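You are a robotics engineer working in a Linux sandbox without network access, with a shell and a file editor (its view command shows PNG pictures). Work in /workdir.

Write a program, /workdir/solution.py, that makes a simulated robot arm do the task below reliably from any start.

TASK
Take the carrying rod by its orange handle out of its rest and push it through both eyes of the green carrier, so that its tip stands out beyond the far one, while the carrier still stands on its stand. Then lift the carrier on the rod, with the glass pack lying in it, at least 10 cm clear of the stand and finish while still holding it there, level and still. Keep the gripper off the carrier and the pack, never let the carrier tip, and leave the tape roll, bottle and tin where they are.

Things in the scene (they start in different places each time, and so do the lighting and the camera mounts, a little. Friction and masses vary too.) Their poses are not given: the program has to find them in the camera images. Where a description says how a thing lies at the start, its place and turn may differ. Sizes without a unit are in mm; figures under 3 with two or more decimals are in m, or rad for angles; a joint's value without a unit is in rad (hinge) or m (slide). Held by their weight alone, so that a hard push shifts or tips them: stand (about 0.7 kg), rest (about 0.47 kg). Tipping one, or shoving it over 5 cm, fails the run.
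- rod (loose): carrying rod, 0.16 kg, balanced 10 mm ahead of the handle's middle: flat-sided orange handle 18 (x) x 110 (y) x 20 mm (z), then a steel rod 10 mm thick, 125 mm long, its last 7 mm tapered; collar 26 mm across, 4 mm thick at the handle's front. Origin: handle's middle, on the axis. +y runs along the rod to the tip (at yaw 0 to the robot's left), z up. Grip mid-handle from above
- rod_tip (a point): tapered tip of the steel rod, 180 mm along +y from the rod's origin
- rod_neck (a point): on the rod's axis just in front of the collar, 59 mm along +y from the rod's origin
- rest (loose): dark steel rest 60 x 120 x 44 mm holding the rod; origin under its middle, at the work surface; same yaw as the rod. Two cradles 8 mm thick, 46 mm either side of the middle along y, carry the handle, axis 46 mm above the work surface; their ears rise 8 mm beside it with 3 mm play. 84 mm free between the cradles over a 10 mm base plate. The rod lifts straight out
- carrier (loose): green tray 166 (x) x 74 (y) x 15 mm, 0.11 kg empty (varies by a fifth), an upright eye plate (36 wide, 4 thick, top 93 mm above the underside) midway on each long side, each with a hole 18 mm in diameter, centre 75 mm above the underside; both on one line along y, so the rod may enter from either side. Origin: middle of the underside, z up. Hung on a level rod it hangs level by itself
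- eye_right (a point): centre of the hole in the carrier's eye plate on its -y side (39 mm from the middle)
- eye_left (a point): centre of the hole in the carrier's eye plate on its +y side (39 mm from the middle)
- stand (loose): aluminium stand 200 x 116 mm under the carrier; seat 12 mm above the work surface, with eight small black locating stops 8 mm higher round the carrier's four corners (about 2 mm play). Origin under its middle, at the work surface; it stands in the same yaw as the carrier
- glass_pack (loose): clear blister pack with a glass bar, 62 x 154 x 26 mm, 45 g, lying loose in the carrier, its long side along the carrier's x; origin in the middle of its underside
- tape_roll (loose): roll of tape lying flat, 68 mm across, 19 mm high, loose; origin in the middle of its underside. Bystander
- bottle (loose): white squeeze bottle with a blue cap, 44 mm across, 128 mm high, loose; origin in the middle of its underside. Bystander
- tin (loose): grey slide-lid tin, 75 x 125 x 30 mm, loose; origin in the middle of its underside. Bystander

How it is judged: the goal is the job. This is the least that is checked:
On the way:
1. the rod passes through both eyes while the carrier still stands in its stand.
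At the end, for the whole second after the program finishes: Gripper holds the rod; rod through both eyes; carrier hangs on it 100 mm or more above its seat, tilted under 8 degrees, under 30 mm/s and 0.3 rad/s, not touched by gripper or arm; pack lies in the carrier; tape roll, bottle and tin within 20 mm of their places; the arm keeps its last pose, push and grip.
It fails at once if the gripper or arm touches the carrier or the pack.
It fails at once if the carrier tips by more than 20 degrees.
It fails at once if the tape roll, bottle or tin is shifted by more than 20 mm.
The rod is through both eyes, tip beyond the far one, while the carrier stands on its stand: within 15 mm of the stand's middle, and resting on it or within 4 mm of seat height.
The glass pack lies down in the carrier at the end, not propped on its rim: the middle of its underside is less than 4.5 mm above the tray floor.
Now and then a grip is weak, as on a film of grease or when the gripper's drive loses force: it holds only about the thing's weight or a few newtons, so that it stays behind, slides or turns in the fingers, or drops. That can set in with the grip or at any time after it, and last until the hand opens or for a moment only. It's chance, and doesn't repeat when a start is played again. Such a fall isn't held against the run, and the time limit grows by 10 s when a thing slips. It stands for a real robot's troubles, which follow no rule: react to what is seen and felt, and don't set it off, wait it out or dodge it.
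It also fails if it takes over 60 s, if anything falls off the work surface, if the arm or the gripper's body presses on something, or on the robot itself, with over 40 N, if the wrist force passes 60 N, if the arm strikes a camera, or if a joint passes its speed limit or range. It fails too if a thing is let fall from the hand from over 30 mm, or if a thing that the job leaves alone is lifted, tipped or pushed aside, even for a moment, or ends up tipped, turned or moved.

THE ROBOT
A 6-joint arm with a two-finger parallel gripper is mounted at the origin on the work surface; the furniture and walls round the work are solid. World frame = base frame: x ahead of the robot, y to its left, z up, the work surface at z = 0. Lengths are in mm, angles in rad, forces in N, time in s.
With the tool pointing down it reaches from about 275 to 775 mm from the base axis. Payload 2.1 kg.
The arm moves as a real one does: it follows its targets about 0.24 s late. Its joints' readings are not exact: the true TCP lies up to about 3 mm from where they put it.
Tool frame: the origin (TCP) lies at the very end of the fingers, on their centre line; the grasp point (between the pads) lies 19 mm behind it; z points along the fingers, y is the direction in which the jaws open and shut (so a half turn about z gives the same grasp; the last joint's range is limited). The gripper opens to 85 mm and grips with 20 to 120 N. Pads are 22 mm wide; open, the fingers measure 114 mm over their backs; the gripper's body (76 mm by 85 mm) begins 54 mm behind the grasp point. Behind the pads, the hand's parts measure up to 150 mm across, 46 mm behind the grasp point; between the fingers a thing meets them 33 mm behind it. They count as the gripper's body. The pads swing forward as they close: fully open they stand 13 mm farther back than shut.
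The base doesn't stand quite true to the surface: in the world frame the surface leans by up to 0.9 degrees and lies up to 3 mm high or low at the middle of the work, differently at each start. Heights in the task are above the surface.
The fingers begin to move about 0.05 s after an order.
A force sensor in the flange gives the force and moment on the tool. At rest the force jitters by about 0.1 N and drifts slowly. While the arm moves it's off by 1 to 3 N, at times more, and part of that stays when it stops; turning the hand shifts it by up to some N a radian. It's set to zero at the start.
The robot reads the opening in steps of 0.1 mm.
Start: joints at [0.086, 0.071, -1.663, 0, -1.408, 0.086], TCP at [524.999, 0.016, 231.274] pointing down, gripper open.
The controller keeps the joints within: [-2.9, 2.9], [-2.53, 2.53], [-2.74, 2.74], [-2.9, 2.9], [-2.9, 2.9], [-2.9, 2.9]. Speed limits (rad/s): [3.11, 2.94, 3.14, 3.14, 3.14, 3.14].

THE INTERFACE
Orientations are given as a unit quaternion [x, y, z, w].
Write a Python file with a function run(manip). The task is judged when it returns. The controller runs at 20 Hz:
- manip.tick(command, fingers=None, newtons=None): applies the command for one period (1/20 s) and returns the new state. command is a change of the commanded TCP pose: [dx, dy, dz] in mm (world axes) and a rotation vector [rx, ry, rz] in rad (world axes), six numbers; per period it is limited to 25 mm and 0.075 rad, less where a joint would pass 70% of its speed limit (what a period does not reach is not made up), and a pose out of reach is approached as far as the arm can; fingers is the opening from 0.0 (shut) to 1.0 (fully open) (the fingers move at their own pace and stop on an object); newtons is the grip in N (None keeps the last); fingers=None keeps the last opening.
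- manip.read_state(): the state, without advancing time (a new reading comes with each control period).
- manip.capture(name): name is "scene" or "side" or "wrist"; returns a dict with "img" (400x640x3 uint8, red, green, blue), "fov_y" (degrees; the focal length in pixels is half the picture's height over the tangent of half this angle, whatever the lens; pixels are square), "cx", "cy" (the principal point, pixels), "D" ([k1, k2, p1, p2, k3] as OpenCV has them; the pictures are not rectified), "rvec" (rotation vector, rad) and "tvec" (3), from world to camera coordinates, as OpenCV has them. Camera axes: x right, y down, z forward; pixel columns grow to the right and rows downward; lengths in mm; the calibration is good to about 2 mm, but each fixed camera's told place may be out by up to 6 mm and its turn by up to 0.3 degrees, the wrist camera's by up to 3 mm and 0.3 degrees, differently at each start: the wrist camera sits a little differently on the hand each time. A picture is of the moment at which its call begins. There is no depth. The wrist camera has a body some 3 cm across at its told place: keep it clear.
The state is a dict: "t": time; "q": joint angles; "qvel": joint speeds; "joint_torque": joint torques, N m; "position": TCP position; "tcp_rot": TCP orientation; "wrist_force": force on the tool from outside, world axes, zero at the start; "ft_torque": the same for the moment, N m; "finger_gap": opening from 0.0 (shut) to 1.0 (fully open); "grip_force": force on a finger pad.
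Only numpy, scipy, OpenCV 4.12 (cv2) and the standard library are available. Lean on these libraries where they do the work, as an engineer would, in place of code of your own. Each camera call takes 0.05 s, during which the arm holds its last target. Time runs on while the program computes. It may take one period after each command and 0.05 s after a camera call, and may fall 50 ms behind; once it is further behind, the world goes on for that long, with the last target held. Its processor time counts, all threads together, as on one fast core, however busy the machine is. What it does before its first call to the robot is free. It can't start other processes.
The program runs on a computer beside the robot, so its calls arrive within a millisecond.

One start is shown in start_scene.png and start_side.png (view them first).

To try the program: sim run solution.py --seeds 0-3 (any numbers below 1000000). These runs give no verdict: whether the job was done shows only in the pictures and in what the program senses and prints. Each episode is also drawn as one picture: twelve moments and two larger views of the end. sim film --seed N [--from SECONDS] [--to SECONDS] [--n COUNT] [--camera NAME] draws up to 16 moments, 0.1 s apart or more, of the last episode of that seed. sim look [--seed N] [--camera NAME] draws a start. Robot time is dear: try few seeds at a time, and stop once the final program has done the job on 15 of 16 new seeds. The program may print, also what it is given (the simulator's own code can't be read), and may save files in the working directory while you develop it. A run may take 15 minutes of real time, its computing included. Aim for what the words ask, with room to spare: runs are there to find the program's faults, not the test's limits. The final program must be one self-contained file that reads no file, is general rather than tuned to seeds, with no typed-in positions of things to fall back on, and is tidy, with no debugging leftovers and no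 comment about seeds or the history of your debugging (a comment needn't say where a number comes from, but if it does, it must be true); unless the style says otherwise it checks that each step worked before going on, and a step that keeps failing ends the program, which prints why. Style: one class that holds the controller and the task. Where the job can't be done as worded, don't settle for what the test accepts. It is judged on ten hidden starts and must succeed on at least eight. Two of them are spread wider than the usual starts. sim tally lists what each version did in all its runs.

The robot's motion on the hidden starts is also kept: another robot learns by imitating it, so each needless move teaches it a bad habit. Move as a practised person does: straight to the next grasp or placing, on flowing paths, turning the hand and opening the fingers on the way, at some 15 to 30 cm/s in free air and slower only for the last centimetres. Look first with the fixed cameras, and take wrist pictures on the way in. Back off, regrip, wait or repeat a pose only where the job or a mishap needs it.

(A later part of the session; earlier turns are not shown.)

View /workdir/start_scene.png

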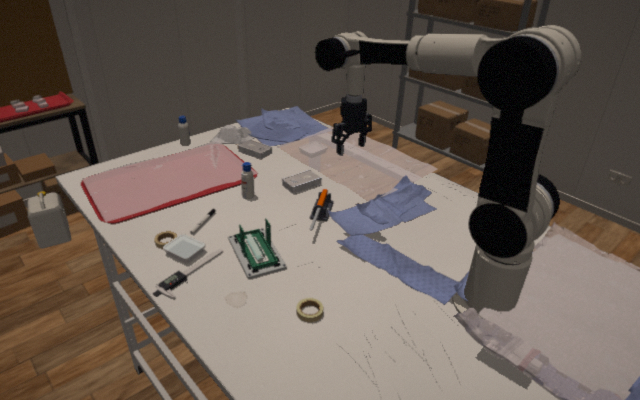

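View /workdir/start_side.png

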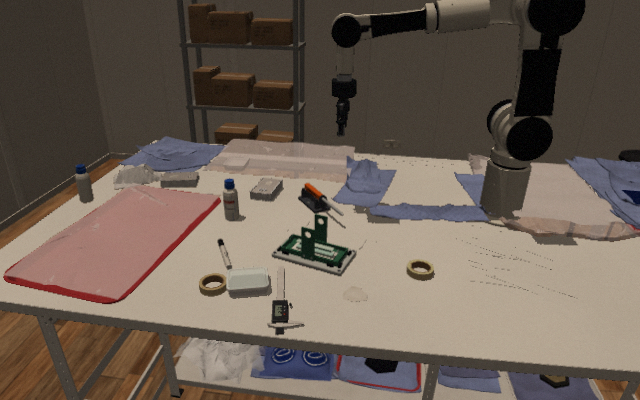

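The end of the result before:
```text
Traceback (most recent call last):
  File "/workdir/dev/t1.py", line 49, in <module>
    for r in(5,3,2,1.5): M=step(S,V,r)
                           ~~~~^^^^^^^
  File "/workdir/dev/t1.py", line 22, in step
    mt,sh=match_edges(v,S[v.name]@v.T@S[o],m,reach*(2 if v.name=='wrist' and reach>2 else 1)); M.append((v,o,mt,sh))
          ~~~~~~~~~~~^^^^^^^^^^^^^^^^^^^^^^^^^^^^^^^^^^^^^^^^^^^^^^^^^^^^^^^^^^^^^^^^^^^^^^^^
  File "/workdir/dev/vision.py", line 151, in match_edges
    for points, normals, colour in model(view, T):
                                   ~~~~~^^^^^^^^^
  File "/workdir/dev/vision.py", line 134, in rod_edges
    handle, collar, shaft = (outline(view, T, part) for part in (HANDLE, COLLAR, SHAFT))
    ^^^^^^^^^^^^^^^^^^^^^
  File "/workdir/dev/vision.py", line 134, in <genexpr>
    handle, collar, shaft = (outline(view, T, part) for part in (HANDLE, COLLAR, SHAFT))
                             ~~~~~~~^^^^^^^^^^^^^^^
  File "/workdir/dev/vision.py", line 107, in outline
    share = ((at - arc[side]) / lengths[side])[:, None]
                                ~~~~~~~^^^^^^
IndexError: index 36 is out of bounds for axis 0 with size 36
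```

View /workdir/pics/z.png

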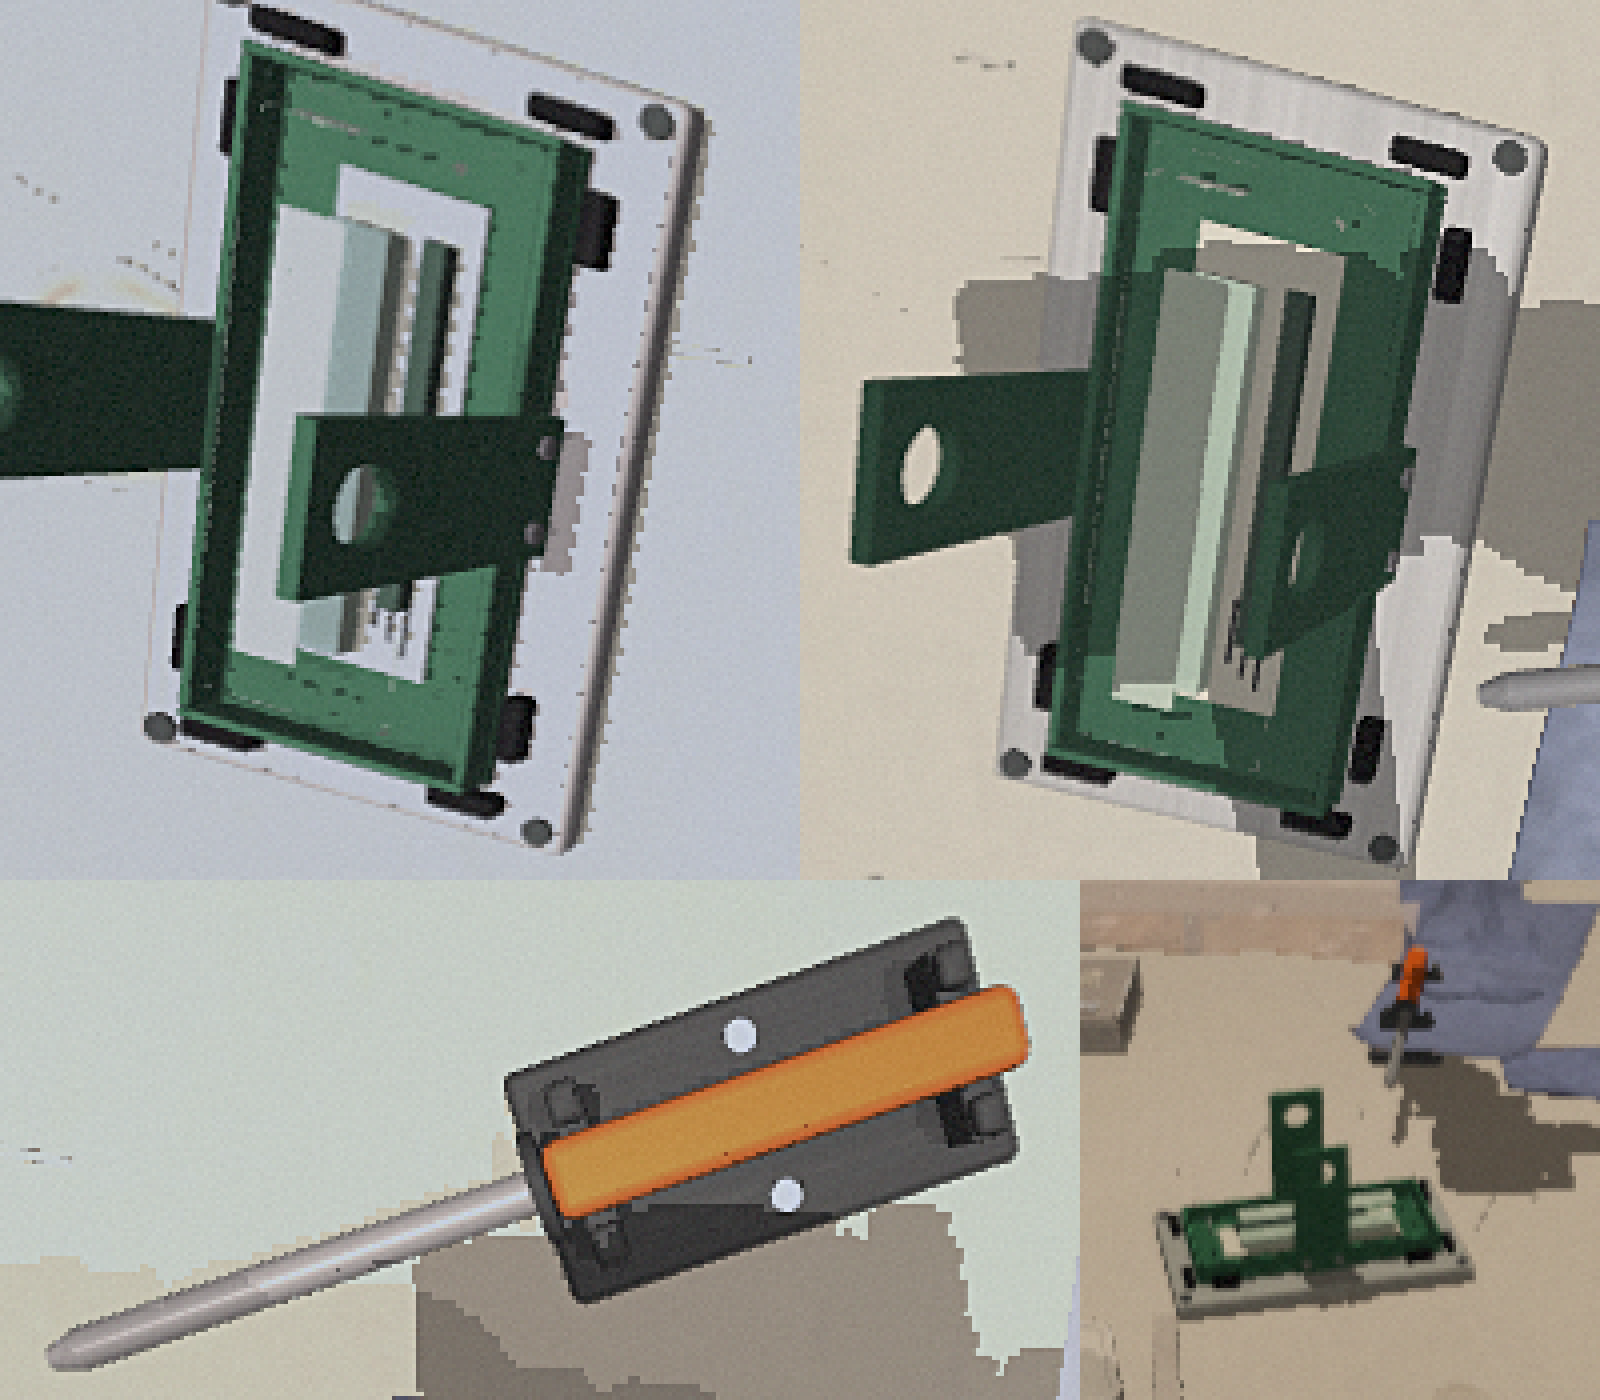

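```bash
cd /workdir; sed -i 's|at = np.arange(0, arc\[-1\], max(1.5, arc\[-1\] / 110))|at = np.linspace(0, arc[-1], int(np.clip(arc[-1] / 1.5, 4, 110)), endpoint=False)|' dev/vision.py; OMP_NUM_THREADS=1 python3 dev/t1.py
```

View /workdir/pics/z.png

```text
0 0.06 0.11 [656.4   1.6  44.5   0.7   0.3  15.1] [-1.6  1.6  1.1] [525.5 266.2  14.4   0.6   0.5 -19.5] [ -2.5 -13.8  -1.5] [1.0, 0.85, 1.0, 0.99, 1.0, 0.87] [[38, 161, 63], [2, 6, 0]]
1 0.08 0.15 [497.8 -12.   44.7   0.2   0.9  -2.4] [-4.2 10.  -0.4] [548.6 327.1  11.3   0.4   0.9  17.9] [-1.4 -4.9 -0.1] [1.0, 0.87, 1.0, 0.99, 0.95, 0.91] [[97, 51, 56], [33, 21, 16]]
2 0.08 0.15 [640.3  52.9  42.6   0.5  -0.1   9.7] [-7.7 -5.1 -0.3] [523.5 299.2  10.9   0.5   0.1 -16.7] [  3.5 -12.8   1.3] [1.0, 0.91, 1.0, 0.99, 1.0, 0.9] [[56, 124, 52], [10, 3, 2]]
3 0.09 0.15 [663.2  11.4  45.9   0.1  -0.4   9.5] [-6.8  9.4 -0.5] [585.5 284.   12.    0.1  -0.4   3. ] [-0.5 -2.   1. ] [1.0, 0.87, 1.0, 0.97, 1.0, 0.88] [[109, 160, 68], [3, 14, 0]]
4 0.09 0.15 [643.4 -24.7  45.2  -0.3   0.7 -19. ] [-4.6 11.3 -1. ] [583.2 243.5  11.2  -0.3   0.7 -16.8] [-4.8 -2.5  1.2] [1.0, 0.88, 1.0, 0.96, 1.0, 0.89] [[108, 66, 0], [1, 3, 1]]
5 0.08 0.13 [670.6 -44.6  41.3   0.6   0.4  -6.6] [ 0.6 -0.6 -4.6] [629.  295.5  11.3   0.6   0.4  -9. ] [-1.  -4.5  1. ] [1.0, 0.87, 0.82, 0.99, 1.0, 0.86] [[39, 64, 0], [1, 2, 5]]
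6 0.08 0.13 [544.5  92.5  47.1   0.5   0.7  15.1] [-7.5 12.5  1.1] [493.5 340.4  15.3   0.3   0.7  -5.3] [-2.5 -3.6  0.7] [1.0, 0.8, 1.0, 0.99, 1.0, 0.84] [[70, 56, 45], [1, 1, 1]]
7 0.07 0.13 [478.7  24.   44.7   0.6  -0.1  -4.4] [-1.3  4.  -6.4] [461.8 328.6  14.    0.6  -0.1 -11.2] [-0.2 -1.4 -1.2] [1.0, 0.77, 1.0, 0.89, 1.0, 0.78] [[29, 5, 24], [27, 2, 3]]
8 0.09 0.14 [616.6 -27.6  39.4   0.3   0.3  15.3] [-5.4 20.4  5.3] [424.8 435.    8.7   0.3   0.3  11.4] [-1.2  1.   1.4] [0.9, 0.79, 1.0, 0.94, 0.69, 0.18] [[64, 5, 1], [3, 4, 2]]
9 0.10 0.12 [500.6  93.1  44.6  -0.1   0.2   7.2] [-5.4 -0.9 -2.8] [651.2 214.1  10.3  -0.    0.2  11.5] [ 9.2 -3.9  1.5] [0.86, 0.85, 1.0, 0.89, 1.0, 0.35] [[120, 58, 70], [1, 11, 33]]
10 0.09 0.14 [522.6 -81.1  44.3   0.4   0.6   4.7] [-7.4 12.9 -1.3] [554.  161.7  11.6   0.3   0.7 -14.3] [-4.  -2.3 -0.3] [1.0, 0.77, 1.0, 0.79, 1.0, 0.86] [[32, 25, 23], [2, 3, 3]]
11 0.09 0.12 [558.9  21.8  42.3  -0.4   0.3   8. ] [-5.1 11.8 -2. ] [397.2 202.8   8.1  -0.4   0.2 -19.3] [ 5.2 -7.2 -1.3] [1.0, 0.88, 1.0, 0.45, 0.03, 0.66] [[43, 62, 11], [4, 3, 5]]
```

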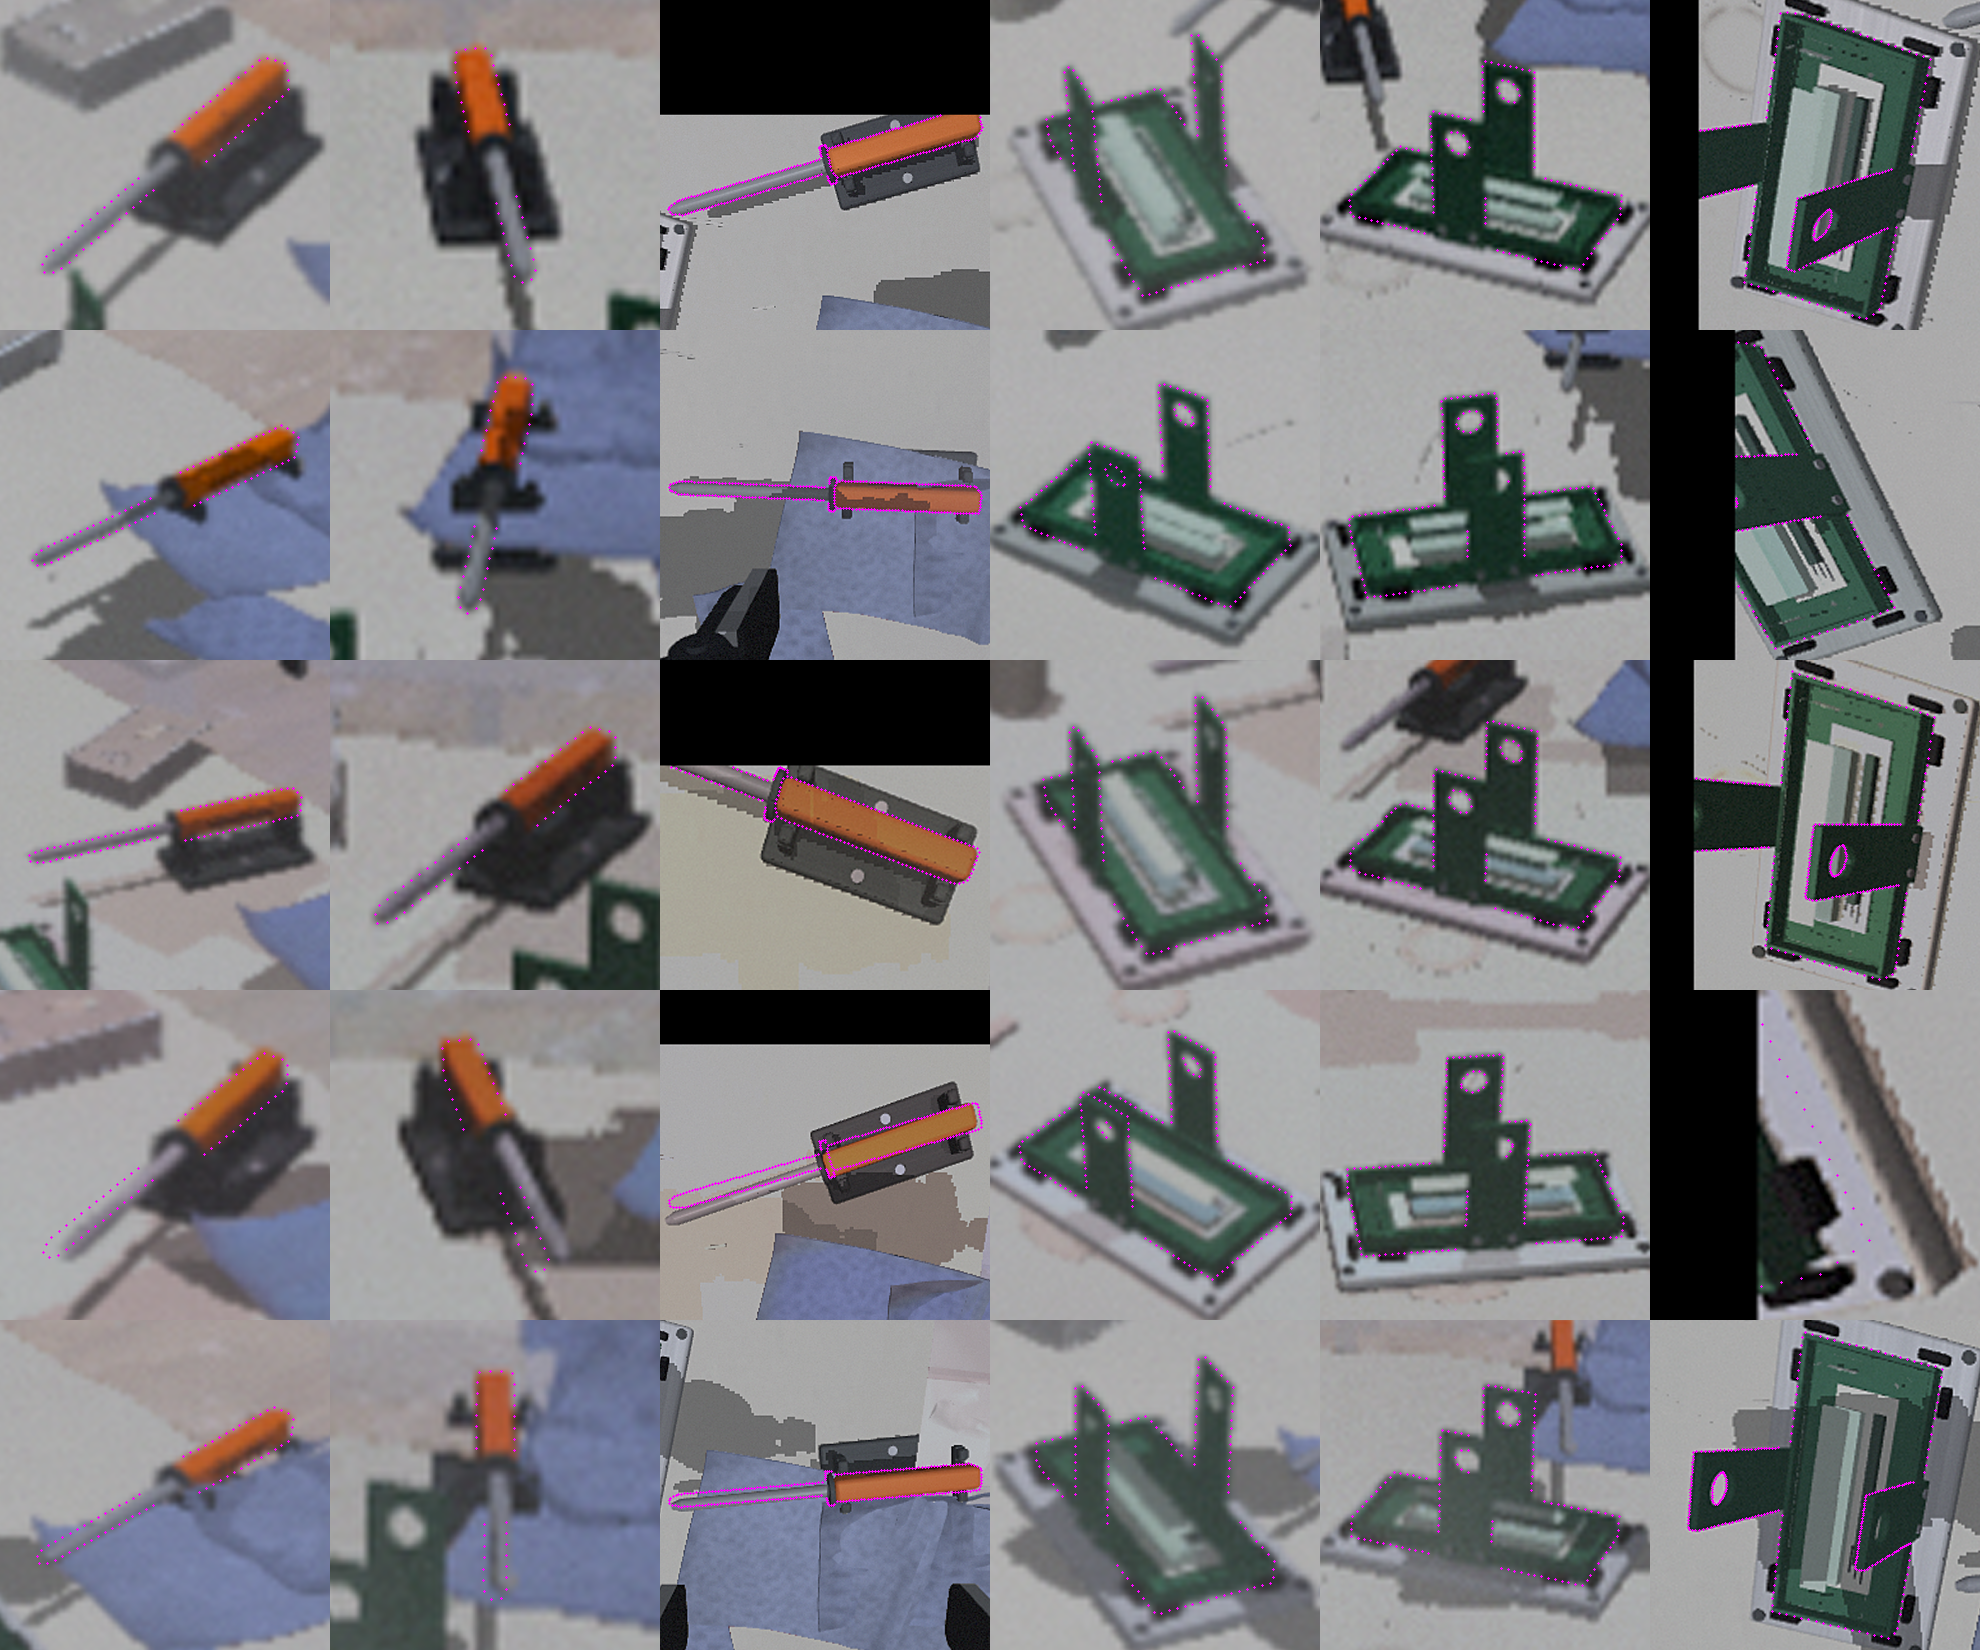

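```bash
cd /workdir; python3 - <<'E'
s=open('dev/vision.py').read()
s=s.replace("""        if not seen.any():
            continue
""","""        if not seen.any() or not (colour or (view.name == "wrist" and reach <= 2)):
            continue
""")
s=s.replace("score *= (inner - outer) * (inner > 0.12 + 1.4 * outer)","""least = max(0.3 * np.percentile(inner.max(1), 70), 0.2 if view.name == "wrist" else 0.05)
            score *= (inner - outer) * (inner > least + 1.2 * outer)""")
open('dev/vision.py','w').write(s)
E
cat > dev/task.py <<'E'


def adjust(poses, free, ties, sightings, scale):
    """One Gauss-Newton step on the poses named in `free`."""
    slot = {name: 6 * i + np.arange(6) for i, name in enumerate(poses)}
    H, g = np.zeros((6 * len(poses),) * 2), np.zeros(6 * len(poses))

    def add(first, second, h, b):
        index = np.r_[slot[first], slot[second]]
        H[np.ix_(index, index)] += h
        g[index] += b

    for parent, child, expected, sigma in ties:
        relative = inv(poses[parent]) @ poses[child]
        R, t = inv(relative)[:3, :3], inv(relative)[:3, 3]
        adjoint = np.block([[R, np.cross(t, R.T).T], [np.zeros((3, 3)), R]])
        J = np.c_[-adjoint, np.eye(6)] / np.c_[list(sigma)]
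        add(parent, child, J.T @ J, J.T @ (difference(expected, relative) / sigma))
    for s in sightings:
        if s.share > 0.4 and len(s.matches[0]) > 15:
            T = poses[s.view.name] @ s.view.T @ poses[s.thing]
            add(s.thing, s.view.name, *edge_information(s.view, T, s.matches, max(scale * s.reach, 0.8)))
    index = np.concatenate([slot[name] for name in free])
    step = -solve(H[np.ix_(index, index)], g[index])
    for name, twist in zip(free, step.reshape(-1, 6)):
        poses[name] = poses[name] @ pose(twist[:3], twist[3:])


def fit(poses, free, ties, fresh, reaches, kept=()):
    for reach in reaches:
        for s in fresh:
            T = poses[s.view.name] @ s.view.T @ poses[s.thing]
            s.reach = reach if s.view.name == "wrist" else max(reach / 3, 1.5)
            s.matches, s.share = match_edges(s.view, T, carrier_edges if s.thing == "carrier" else rod_edges, s.reach)
        for scale in (1.0, 0.5):
            adjust(poses, free, ties, [*kept, *fresh], scale)


def difference(A, B):
    D = inv(A) @ B
    return np.r_[D[:3, 3], rotvec_of(D)]


def sightings(views, things):
    return [SimpleNamespace(view=v, thing=t) for v in views for t in things]


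def raised(T, height):
    return pose((0, 0, height)) @ T


def spline(controls):
    """Poses along a smooth curve from the first control pose to the last."""
    base = controls[-1][:3, :3]
    points = [np.r_[T[:3, 3], rotvec_of(T[:3, :3] @ base.T)] for T in controls]
    degree = min(2, len(points) - 1)
    knots = np.r_[[0] * degree, np.linspace(0, 1, len(points) - degree + 1), [1] * degree]
    return BSpline(knots, points, degree), base

from numpy.linalg import inv
PERIOD = 0.05
GRIP = 100.0
ROD_TO_TOOL = np.array([[0, 1, 0, 0], [1, 0, 0, 6], [0, 0, -1, -19], [0, 0, 0, 1]], float)


class Task:
    def __init__(self, manip):
        self.manip = manip
        self.state = manip.read_state()
        self.target = self.tcp
        self.gains = {}
        self.poses = {n: np.eye(4) for n in ("world", "scene", "side", "wrist")}

    @property
    def tcp(self):
        return pose(self.state["position"], Rotation.from_quat(self.state["tcp_rot"]).as_rotvec())

    def tick(self, target=None, fingers=None):
        target = self.target if target is None else target
        shift = target[:3, 3] - self.target[:3, 3]
        turn = rotvec_of(target @ inv(self.target))
        part = 1 / max(1, np.linalg.norm(shift) / 24, np.linalg.norm(turn) / 0.074)
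        self.state = self.manip.tick(part * np.r_[shift, turn], fingers, GRIP)
        position = self.target[:3, 3] + part * shift
        self.target = pose(rotvec=part * turn) @ self.target
        self.target[:3, 3] = position

    def travel(self, route, speed, start_speed=None, end_speed=None, fingers=None):
        start = self.target
        u = np.linspace(0, 1, 120)
        steps = np.diff(spline([start, *route()])[0](u), axis=0)
        ds = np.maximum(np.linalg.norm(steps[:, :3], axis=1), np.linalg.norm(steps[:, 3:], axis=1) * speed / 1.35) + 1e-6
        s = np.cumsum(ds) - ds / 2
        v = np.full(len(s), float(speed))
        for d, slow in ((s, start_speed or speed), (ds.sum() - s, end_speed or speed)):
            v = np.minimum(v, np.sqrt(np.minimum(2 * 700 * d, slow ** 2 + 2 * 700 * np.maximum(d - 12, 0))))
        t = np.r_[0, np.cumsum(ds / v)]
        count = int(np.ceil(t[-1] / PERIOD))
        for i in range(1, count + 1):
            curve, base = spline([start, *route()])
            point = curve(np.interp(i / count * t[-1], t, u))
            T = pose(point[:3], point[3:])
            T[:3, :3] = T[:3, :3] @ base
            self.tick(T, fingers)
            yield i, count

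    def settle(self, tol=0.5):
        for _ in range(15):
            if np.linalg.norm(self.tcp[:3, 3] - self.target[:3, 3]) < tol:
                break
            self.tick()

    def look(self, name):
        shot = self.manip.capture(name)
        image = shot["img"].astype(np.float32)
        T = pose(np.ravel(shot["tvec"]), np.ravel(shot["rvec"]))
        if name not in self.gains:
            pixels = image[::6, ::6].reshape(-1, 3)
            self.gains[name] = 170 / np.median(pixels[pixels[:, 1] >= np.percentile(pixels[:, 1], 72)], axis=0)
            if name == "wrist":
                self.mount = T @ self.tcp
        size = np.array(image.shape[1::-1])
        return SimpleNamespace(name=name, image=cv2.transform(image, np.diag(self.gains[name])), T=T, size=size, D=np.ravel(shot["D"]),
                               focal=size[1] / 2 / np.tan(np.radians(shot["fov_y"]) / 2), centre=np.array([shot["cx"], shot["cy"]]))

    def survey(self):
        views = [self.look(n) for n in ("scene", "side", "wrist")]
        self.lens = views[2]
        P = self.poses
        P["rod"], P["carrier"] = find_rod(views[:2], [ROD_HEIGHT]), find_carrier(views[:2])
        def ties():
            rel = inv(P["carrier"]) @ P["rod"]
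            flat = lambda T, z: pose((*T[:2, 3], z), (0, 0, np.arctan2(T[1, 0], T[0, 0])))
            return [("world", n, np.eye(4), [s] * 3 + [0.003] * 3) for n, s in (("scene", 3.5), ("side", 3.5), ("wrist", 1.7))] + [
                ("world", "carrier", flat(P["carrier"], SEAT), (30, 30, 3, .009, .009, .3)),
                ("carrier", "rod", flat(rel, ROD_HEIGHT - SEAT), (30, 30, .4, .002, .002, .3))]
        free = ["rod", "carrier", "scene", "side", "wrist"]
        options = [P["rod"] @ pose((dx,0,0),(0, 0, a + b)) for a in (0, np.pi) for b in np.radians([-6,-4,-2,0,2,4,6]) for dx in [0]]
        sc = np.array([[shaft_contrast(v, v.T @ T) for v in views] for T in options]).reshape(2,-1,3).max(1).sum(1)
        if sc[1] > sc[0]: P["rod"] = P["rod"] @ pose(rotvec=(0,0,np.pi))
        print('dir', sc.round())
        self.seen = sightings(views, ("rod", "carrier"))
        self.ties = ties()
        fit(P, free, self.ties, self.seen[:4], (12,))
        fit(P, free, self.ties, self.seen, (14, 6, 3, 2))
        self.free = free

    def refine(self, things=("rod", "carrier")):
        fresh = sightings([self.look("wrist")], things)
        fit(self.poses, self.free, self.ties, fresh, (6, 2), self.seen)
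        self.seen += fresh

    def glance(self, hand):
        carrier = self.poses["carrier"]
        marks = apply(carrier, [(0, -39, 93), (0, 37, 15), (-60, -37, 15), (60, -37, 15)])
        towards = carrier[:3, 3] - hand[:3, 3]
        axis = np.cross(towards, (0, 0, 1)); axis /= np.linalg.norm(axis)
        for lean in np.arange(0, 0.5, 0.03):
            T = pose(rotvec=lean * axis) @ hand
            T[:3, 3] = hand[:3, 3]
            if in_picture(self.lens, project(self.lens, apply(self.mount @ inv(T), marks)), 25).all():
                break
        print('lean', lean)
        return T

    def track(self, view, thing, expected, sigma, reaches=(8, 3, 2)):
        P = {**self.poses, thing: expected}
        seen = sightings([view], [thing])
        fit(P, [thing], [("world", thing, expected, sigma)], seen, reaches)
        return P[thing], seen[0].share

    def report(self, label, carrier=None):
        v = self.look("wrist")
        tcp = inv(v.T) @ self.mount
        rod, sh = self.track(v, "rod", tcp @ self.hold, (1, 5, 5, .1, .01, .01))
        print(label, 'rod', (difference(tcp @ self.hold, rod) * [1,1,1,57.3,57.3,57.3]).round(2), round(sh, 2), self.state['wrist_force'].round(1), self.state['ft_torque'].round(3), round(self.state['grip_force'],1), round(self.state['finger_gap']*85,1))
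        if carrier is not None:
            c, sh = self.track(v, "carrier", carrier, (5, 5, 5, .05, .05, .05))
            print('    carrier', (difference(carrier, c) * [1,1,1,57.3,57.3,57.3]).round(2), round(sh, 2), 'eyes in rod', apply(inv(tcp @ self.hold) @ c, [(0,-39,75),(0,39,75)]).round(1).tolist())

    def run(self):
        P = self.poses
        self.survey()
        grasp = lambda: P["rod"] @ ROD_TO_TOOL
        start = self.target
        half = pose(rotvec=0.45 * rotvec_of(grasp() @ inv(start))) @ start
        half[:2, 3] = (start[:2, 3] + grasp()[:2, 3]) / 2
        half[2, 3] = start[2, 3] - 10
        half = self.glance(half)
        for i, n in self.travel(lambda: [half, raised(grasp(), 90), raised(grasp(), 45), grasp()], 260, end_speed=70, fingers=0.55):
            if i % 4 == 0 and i > 6: self.refine()
        self.settle(1.0)
        self.refine()
        for _ in range(14): self.tick(grasp(), fingers=0.0)
        tcp = self.tcp
        P["held"] = tcp @ inv(ROD_TO_TOOL)
        self.ties += [("world", "held", P["held"], (.2, 30, 30, .3, .003, .002)), ("rod", "held", np.eye(4), (5, .5, .3, .002, .1, .1))]
        self.free.append("held")
        self.refine(["held"])
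        fit(P, self.free, self.ties, self.seen, (2,))
        self.hold = inv(tcp) @ P["held"]
        print('held-rod', difference(P['rod'], P['held']).round(3))
        self.report('gripped')
        line = lambda y: P["carrier"] @ pose((0, y - TIP, EYE_HEIGHT)) @ inv(self.hold)
        up = raised(self.target, 38)
        for _ in self.travel(lambda: [up, line(-EYE_FACE - 45), line(-EYE_FACE - 18)], 220, start_speed=80): pass
        self.settle(); self.report('before')
        self.look('scene'); self.look('side')
        for _ in self.travel(lambda: [line(EYE_FACE - 12)], 100): pass
        self.settle(); self.report('mid', P['carrier'])
        for _ in self.travel(lambda: [line(EYE_FACE + 26)], 100): pass
        self.settle(); self.report('in', P['carrier'])
        self.look('scene'); self.look('side')
        up = raised(self.target, 12)
        for _ in self.travel(lambda: [up], 12): pass
        self.settle(); self.report('loaded', raised(P['carrier'], 8))
        up = raised(self.target, 125)
        for _ in self.travel(lambda: [up], 150): pass
        self.settle()
        for _ in range(6):
            self.report('top', raised(P['carrier'], 133)); self.tick(); self.tick()
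        self.look('scene'); self.look('side')


def run(manip):
    cv2.setNumThreads(1)
    Task(manip).run()
E
cat > dev/wrap.py <<'E'


_run = run
def run(manip):
    import pickle, traceback
    np.set_printoptions(suppress=True, linewidth=200)
    log = []
    class M:
        def tick(s, c, fingers=None, newtons=None):
            st = manip.tick(c, fingers, newtons); log.append(('tick', np.array(c), fingers, st)); return st
        def read_state(s):
            st = manip.read_state(); log.append(('state', st)); return st
        def capture(s, n):
            c = manip.capture(n); log.append(('cap', n, c)); return c
    try: _run(M())
    except Exception: traceback.print_exc(file=__import__('sys').stdout)
    finally:
        c = [l for l in log if l[0] == 'cap'][0][2]
        tag = "%08x" % (hash(tuple(np.round(np.ravel(c['tvec']), 3))) & 0xffffffff)
        pickle.dump(log, open(f'/workdir/data/t_{tag}.pkl', 'wb')); print('TAG', tag)
E
cat > dev/go.sh <<'E'
#!/bin/bash
# usage: go.sh program seeds
cd /workdir; sim run $1 --seeds $2 > dev/last.log; cat dev/last.log >> dev/all.log
awk '/^seed/{s=$2; sub(":","",s)} /TAG/{print s,$2}' dev/last.log | while read s t; do mv data/t_$t.pkl data/run$s.pkl; done
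grep -v TAG dev/last.log
E
chmod +x dev/go.sh; cat dev/vision.py dev/task.py dev/wrap.py > dev/try.py
cat > dev/t2.py <<'E'
import sys,pickle,time,importlib; sys.path.insert(0,'dev')
m=importlib.import_module('try'); import numpy as np
np.set_printoptions(suppress=True,linewidth=200)
for i in range(12):
    d=pickle.load(open(f'data/start{i}.pkl','rb'))
    class M:
        read_state=lambda s:d['state']; capture=lambda s,n:d[n]
    T=m.Task(M()); t=time.time(); T.survey()
    f=lambda T:np.round(np.r_[T[:3,3],np.degrees(m.rotvec_of(T))],1)
    print(i,round(time.time()-t,2),f(T.poses['rod']),f(T.poses['carrier']),f(T.poses['wrist']),np.round([s.share for s in T.seen],2))
E
OMP_NUM_THREADS=1 python3 dev/t2.py && dev/go.sh dev/try.py 0-1
```

```text
dir [297.  11.]
0 0.24 [656.5   1.6  44.3   0.8   0.2  15.1] [525.7 266.4  14.4   0.6   0.5 -19.5] [-0.3  0.7 -1.8 -0.  -0.1  0. ] [1.   0.81 1.   0.98 1.   0.87]
dir [221.  90.]
1 0.22 [497.8 -11.9  44.7   0.3   0.9  -2.4] [548.6 327.1  11.4   0.4   0.9  17.9] [ 0.   0.3  0.  -0.2 -0.2  0.1] [1.   0.87 1.   0.97 0.95 0.91]
dir [305.  18.]
2 0.21 [640.3  53.2  42.3   0.6  -0.1   9.7] [523.4 299.6  10.8   0.5   0.1 -16.7] [ 0.5  1.1 -0.4 -0.1  0.   0.1] [1.   0.88 1.   0.99 1.   0.87]
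dir [370.  17.]
3 0.21 [663.6  11.2  45.1   0.3  -0.5   9.6] [585.8 284.3  11.7   0.2  -0.4   3. ] [-0.1  0.3  0.4 -0.1 -0.1  0.1] [1.   0.81 1.   0.89 1.   0.86]
dir [203.  10.]
4 0.21 [643.5 -24.5  45.2  -0.3   0.7 -19. ] [583.4 243.8  11.4  -0.3   0.7 -16.8] [-0.2  0.4  0.2 -0.1 -0.   0.1] [1.   0.86 1.   0.96 0.99 0.89]
dir [185.  10.]
5 0.2 [670.5 -44.3  41.5   0.6   0.3  -6.6] [628.9 295.3  11.6   0.6   0.3  -9. ] [ 0.1 -0.1  0.3 -0.1 -0.1  0.2] [1.   0.83 0.91 0.93 0.98 0.85]
dir [308.   4.]
6 0.19 [544.2  92.7  46.8   0.6   0.8  15.1] [493.3 340.8  15.2   0.4   0.8  -5.4] [ 0.4  0.8 -0.6 -0.2 -0.1  0. ] [0.97 0.76 1.   0.97 1.   0.84]
dir [246.  49.]
7 0.18 [478.5  24.   44.4   0.7  -0.1  -4.5] [461.8 328.7  14.1   0.7  -0.1 -11.2] [-0.   0.5 -1.1 -0.  -0.2  0. ] [0.98 0.7  1.   0.89 1.   0.77]
dir [184.  11.]
8 0.15 [614.  -24.3  44.3   0.2   0.2  18.4] [424.2 436.1  12.2   0.2   0.2  11.4] [-0.3  0.4  0.7 -0.1 -0.2 -0. ] [0.86 0.77 1.   0.93 1.   0.15]
dir [368. 123.]
9 0.13 [500.6  95.2  42.7   0.6   1.    6.9] [647.9 211.5   7.3   0.6   0.9  11. ] [ 0.5  0.4  0.8 -0.1 -0.  -0. ] [1.   0.8  1.   0.82 1.   0.34]
dir [138.  41.]
10 0.15 [522.4 -81.1  43.9   0.5   0.7   5.8] [554.1 161.9  11.6   0.3   0.7 -14.3] [ 0.1  0.5  0.4 -0.1 -0.   0. ] [1.   0.77 1.   0.84 1.   0.83]
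dir [259.  25.]
11 0.15 [547.9  23.   41.7  -0.2   0.5   8. ] [395.9 202.5   8.   -0.3   0.4 -19.1] [ 0.1 -0.4  1.  -0.  -0.   0.1] [1.   0.88 0.   0.33 1.   0.65]
seed 0: ran (14.75 s, 0.05 s of it while the program computed)
  peaks (forces smoothed over 0.04 s; joint_speed as a share of its limit): {'wrist_N': 10.07, 'joint_speed': 0.39}
  printed:
    dir [297.  11.]
    lean 0.3
    held-rod [ 0.375 -0.309 -0.039  0.    -0.001  0.001]
    gripped rod [ 0.99 -2.72 -4.57  5.33 -0.21  1.18] 0.59 [-12.7  -9.4   9.7] [-0.304  0.665  0.053] 98.2 16.3
    before rod [ 0.97 -0.95 -5.92  3.83 -0.08  0.76] 0.62 [-9.4 -4.2 -1.6] [-0.158  0.316  0.091] 97.6 16.2
    mid rod [ 1.16 -1.2  -6.79  6.86  0.06  1.36] 0.57 [-9.3 -3.9 -1.5] [-0.165  0.329  0.101] 97.6 16.2
        carrier [ 0.87 -1.12 -1.49  0.57  2.98  0.32] 0.62 eyes in rod [[4.7, 110.2, -2.6], [4.3, 188.2, -1.8]]
    in rod [ 1.09 -0.92 -6.07  7.44  0.14  1.44] 0.59 [-9.9 -4.6 -1.6] [-0.174  0.336  0.091] 97.6 16.2
        carrier [ 0.01 -1.41 -2.72 -0.21  0.08 -0.14] 0.94 eyes in rod [[-0.2, 72.9, -3.1], [-0.0, 150.9, -3.5]]
    loaded rod [ 1.12 -0.82 -6.16  8.25 -0.01  1.63] 0.58 [-9.9 -4.2 -2.9] [-0.29   0.371  0.085] 97.6 16.2
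        carrier [-0.05 -1.94 -0.96 -0.73  0.12 -0.09] 0.96 eyes in rod [[-0.1, 72.8, -4.3], [0.0, 150.8, -5.3]]
    top rod [ 1.26 -1.09 -7.24  7.72  0.28  1.53] 0.6 [-10.1  -4.1  -2.9] [-0.296  0.377  0.09 ] 97.6 16.2
        carrier [-0.39 -2.1  -1.28 -0.76  0.28 -0.07] 0.96 eyes in rod [[-0.1, 72.9, -4.3], [-0.0, 150.9, -5.4]]
    top rod [ 1.31 -1.21 -7.48  8.23  0.19  1.68] 0.57 [-9.3 -4.  -2.9] [-0.28   0.382  0.098] 97.6 16.2
        carrier [-0.44 -2.07 -0.75 -0.75  0.32 -0.07] 0.96 eyes in rod [[-0.1, 72.9, -4.3], [-0.0, 150.9, -5.4]]
    top rod [ 1.35 -1.01 -7.48  9.02  0.17  1.86] 0.58 [-9.8 -4.1 -2.9] [-0.284  0.362  0.088] 97.6 16.2
        carrier [ 0.12 -2.07 -0.59 -0.76 -0.02 -0.07] 0.97 eyes in rod [[-0.1, 72.8, -4.4], [0.0, 150.8, -5.5]]
    top rod [ 1.26 -0.89 -6.96  8.87  0.12  1.8 ] 0.58 [-9.5 -3.8 -2.9] [-0.292  0.369  0.092] 97.6 16.2
        carrier [ 0.23 -2.   -0.43 -0.73 -0.11 -0.07] 0.95 eyes in rod [[-0.1, 72.9, -4.3], [0.0, 150.9, -5.4]]
    top rod [ 1.25 -1.08 -7.16  8.29  0.12  1.7 ] 0.57 [-9.6 -4.1 -3. ] [-0.29   0.369  0.082] 97.6 16.2
        carrier [-0.11 -1.99 -0.41 -0.73  0.14 -0.06] 0.96 eyes in rod [[-0.1, 72.9, -4.4], [-0.0, 150.9, -5.4]]
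    top rod [ 1.12 -1.08 -6.49  6.58  0.26  1.34] 0.57 [-9.4 -3.9 -2.9] [-0.275  0.367  0.098] 97.6 16.2
        carrier [-0.18 -2.03 -0.4  -0.74  0.23 -0.07] 0.97 eyes in rod [[-0.1, 72.9, -4.4], [0.0, 150.8, -5.4]]
seed 1: ran (14.56 s, 0.16 s of it while the program computed)
  peaks (forces smoothed over 0.04 s; joint_speed as a share of its limit): {'wrist_N': 10.17, 'joint_speed': 0.44}
  printed:
    dir [221.  90.]
    lean 0.48
    held-rod [ 0.241 -0.209 -0.174 -0.    -0.001  0.   ]
    gripped rod [ 1.47 -0.04 -8.55 13.83 -0.18  2.43] 0.78 [0.2 9.3 7.9] [0.113 0.232 0.009] 97.4 16.3
    before rod [ 1.55  0.01 -8.55 13.46 -0.22  2.46] 0.8 [-0.4  9.7 -1.7] [ 0.037 -0.016  0.004] 97.5 16.3
    mid rod [ 1.47 -0.18 -7.78 11.7  -0.05  2.29] 0.76 [ 0.3  9.8 -1.5] [ 0.052 -0.017 -0.018] 97.5 16.3
        carrier [ 0.42 -0.52  0.33  0.23  3.66  0.48] 0.67 eyes in rod [[5.3, 111.6, -0.3], [4.7, 189.6, 0.0]]
    in rod [ 1.45 -0.19 -7.68 11.54 -0.03  2.26] 0.77 [-0.1  9.8 -1.4] [ 0.029 -0.016 -0.015] 97.5 16.3
        carrier [-0.84 -0.86 -1.04 -0.41 -0.15 -0.12] 0.85 eyes in rod [[-1.3, 74.0, -1.1], [-1.2, 152.0, -1.6]]
    loaded rod [ 1.43 -0.27 -7.61 11.06 -0.02  2.18] 0.75 [ 0.3 10.3 -3.5] [-0.128 -0.07  -0.035] 97.6 16.3
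        carrier [ 0.06 -1.04 -0.97 -0.62 -0.63 -0.07] 0.85 eyes in rod [[-1.0, 73.8, -4.2], [-0.9, 151.7, -5.1]]
    top rod [ 1.51  0.12 -8.27 13.96 -0.17  2.54] 0.76 [ 0.  10.3 -3.1] [-0.114 -0.082  0.012] 97.6 16.3
        carrier [-0.88 -1.1  -0.98 -0.63 -0.05 -0.09] 0.86 eyes in rod [[-1.0, 73.8, -4.1], [-0.9, 151.8, -5.0]]
    top rod [ 1.46  0.16 -8.03 14.06 -0.24  2.54] 0.74 [-0.2  9.9 -3.1] [-0.122 -0.072 -0.002] 97.6 16.3
        carrier [ 0.24 -1.08 -0.58 -0.62 -0.76 -0.1 ] 0.85 eyes in rod [[-0.9, 73.8, -4.2], [-0.7, 151.8, -5.0]]
    top rod [ 1.51  0.13 -8.13 13.94 -0.2   2.56] 0.79 [ 0.1 10.  -3.2] [-0.116 -0.073 -0.006] 97.6 16.3
        carrier [ 1.16 -1.08 -0.42 -0.63 -1.39 -0.09] 0.85 eyes in rod [[-0.8, 73.8, -4.2], [-0.7, 151.8, -5.1]]
    top rod [ 1.51 -0.01 -8.47 13.91 -0.18  2.48] 0.76 [ 0.  10.  -2.6] [-0.113 -0.073 -0.003] 97.6 16.3
        carrier [ 0.23 -1.07 -0.32 -0.62 -0.74 -0.1 ] 0.85 eyes in rod [[-0.9, 73.8, -4.1], [-0.7, 151.7, -5.0]]
    top rod [ 1.52  0.13 -8.54 14.64 -0.23  2.6 ] 0.76 [-0.4 10.1 -2.9] [-0.113 -0.074 -0.002] 97.6 16.3
        carrier [-0.51 -1.12 -0.3  -0.64 -0.25 -0.09] 0.86 eyes in rod [[-1.0, 73.8, -4.1], [-0.9, 151.7, -5.0]]
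    top rod [ 1.51  0.04 -8.36 13.69 -0.21  2.47] 0.75 [-0.3 10.  -3.1] [-0.125 -0.075 -0.024] 97.6 16.3
        carrier [ 0.4  -1.11 -0.32 -0.63 -0.83 -0.1 ] 0.85 eyes in rod [[-0.8, 73.8, -4.2], [-0.7, 151.8, -5.0]]
seed 0 drawn, picture: /workdir/pics/film_14_0.png
seed 1 drawn, picture: /workdir/pics/film_14_1.png
2 run
```

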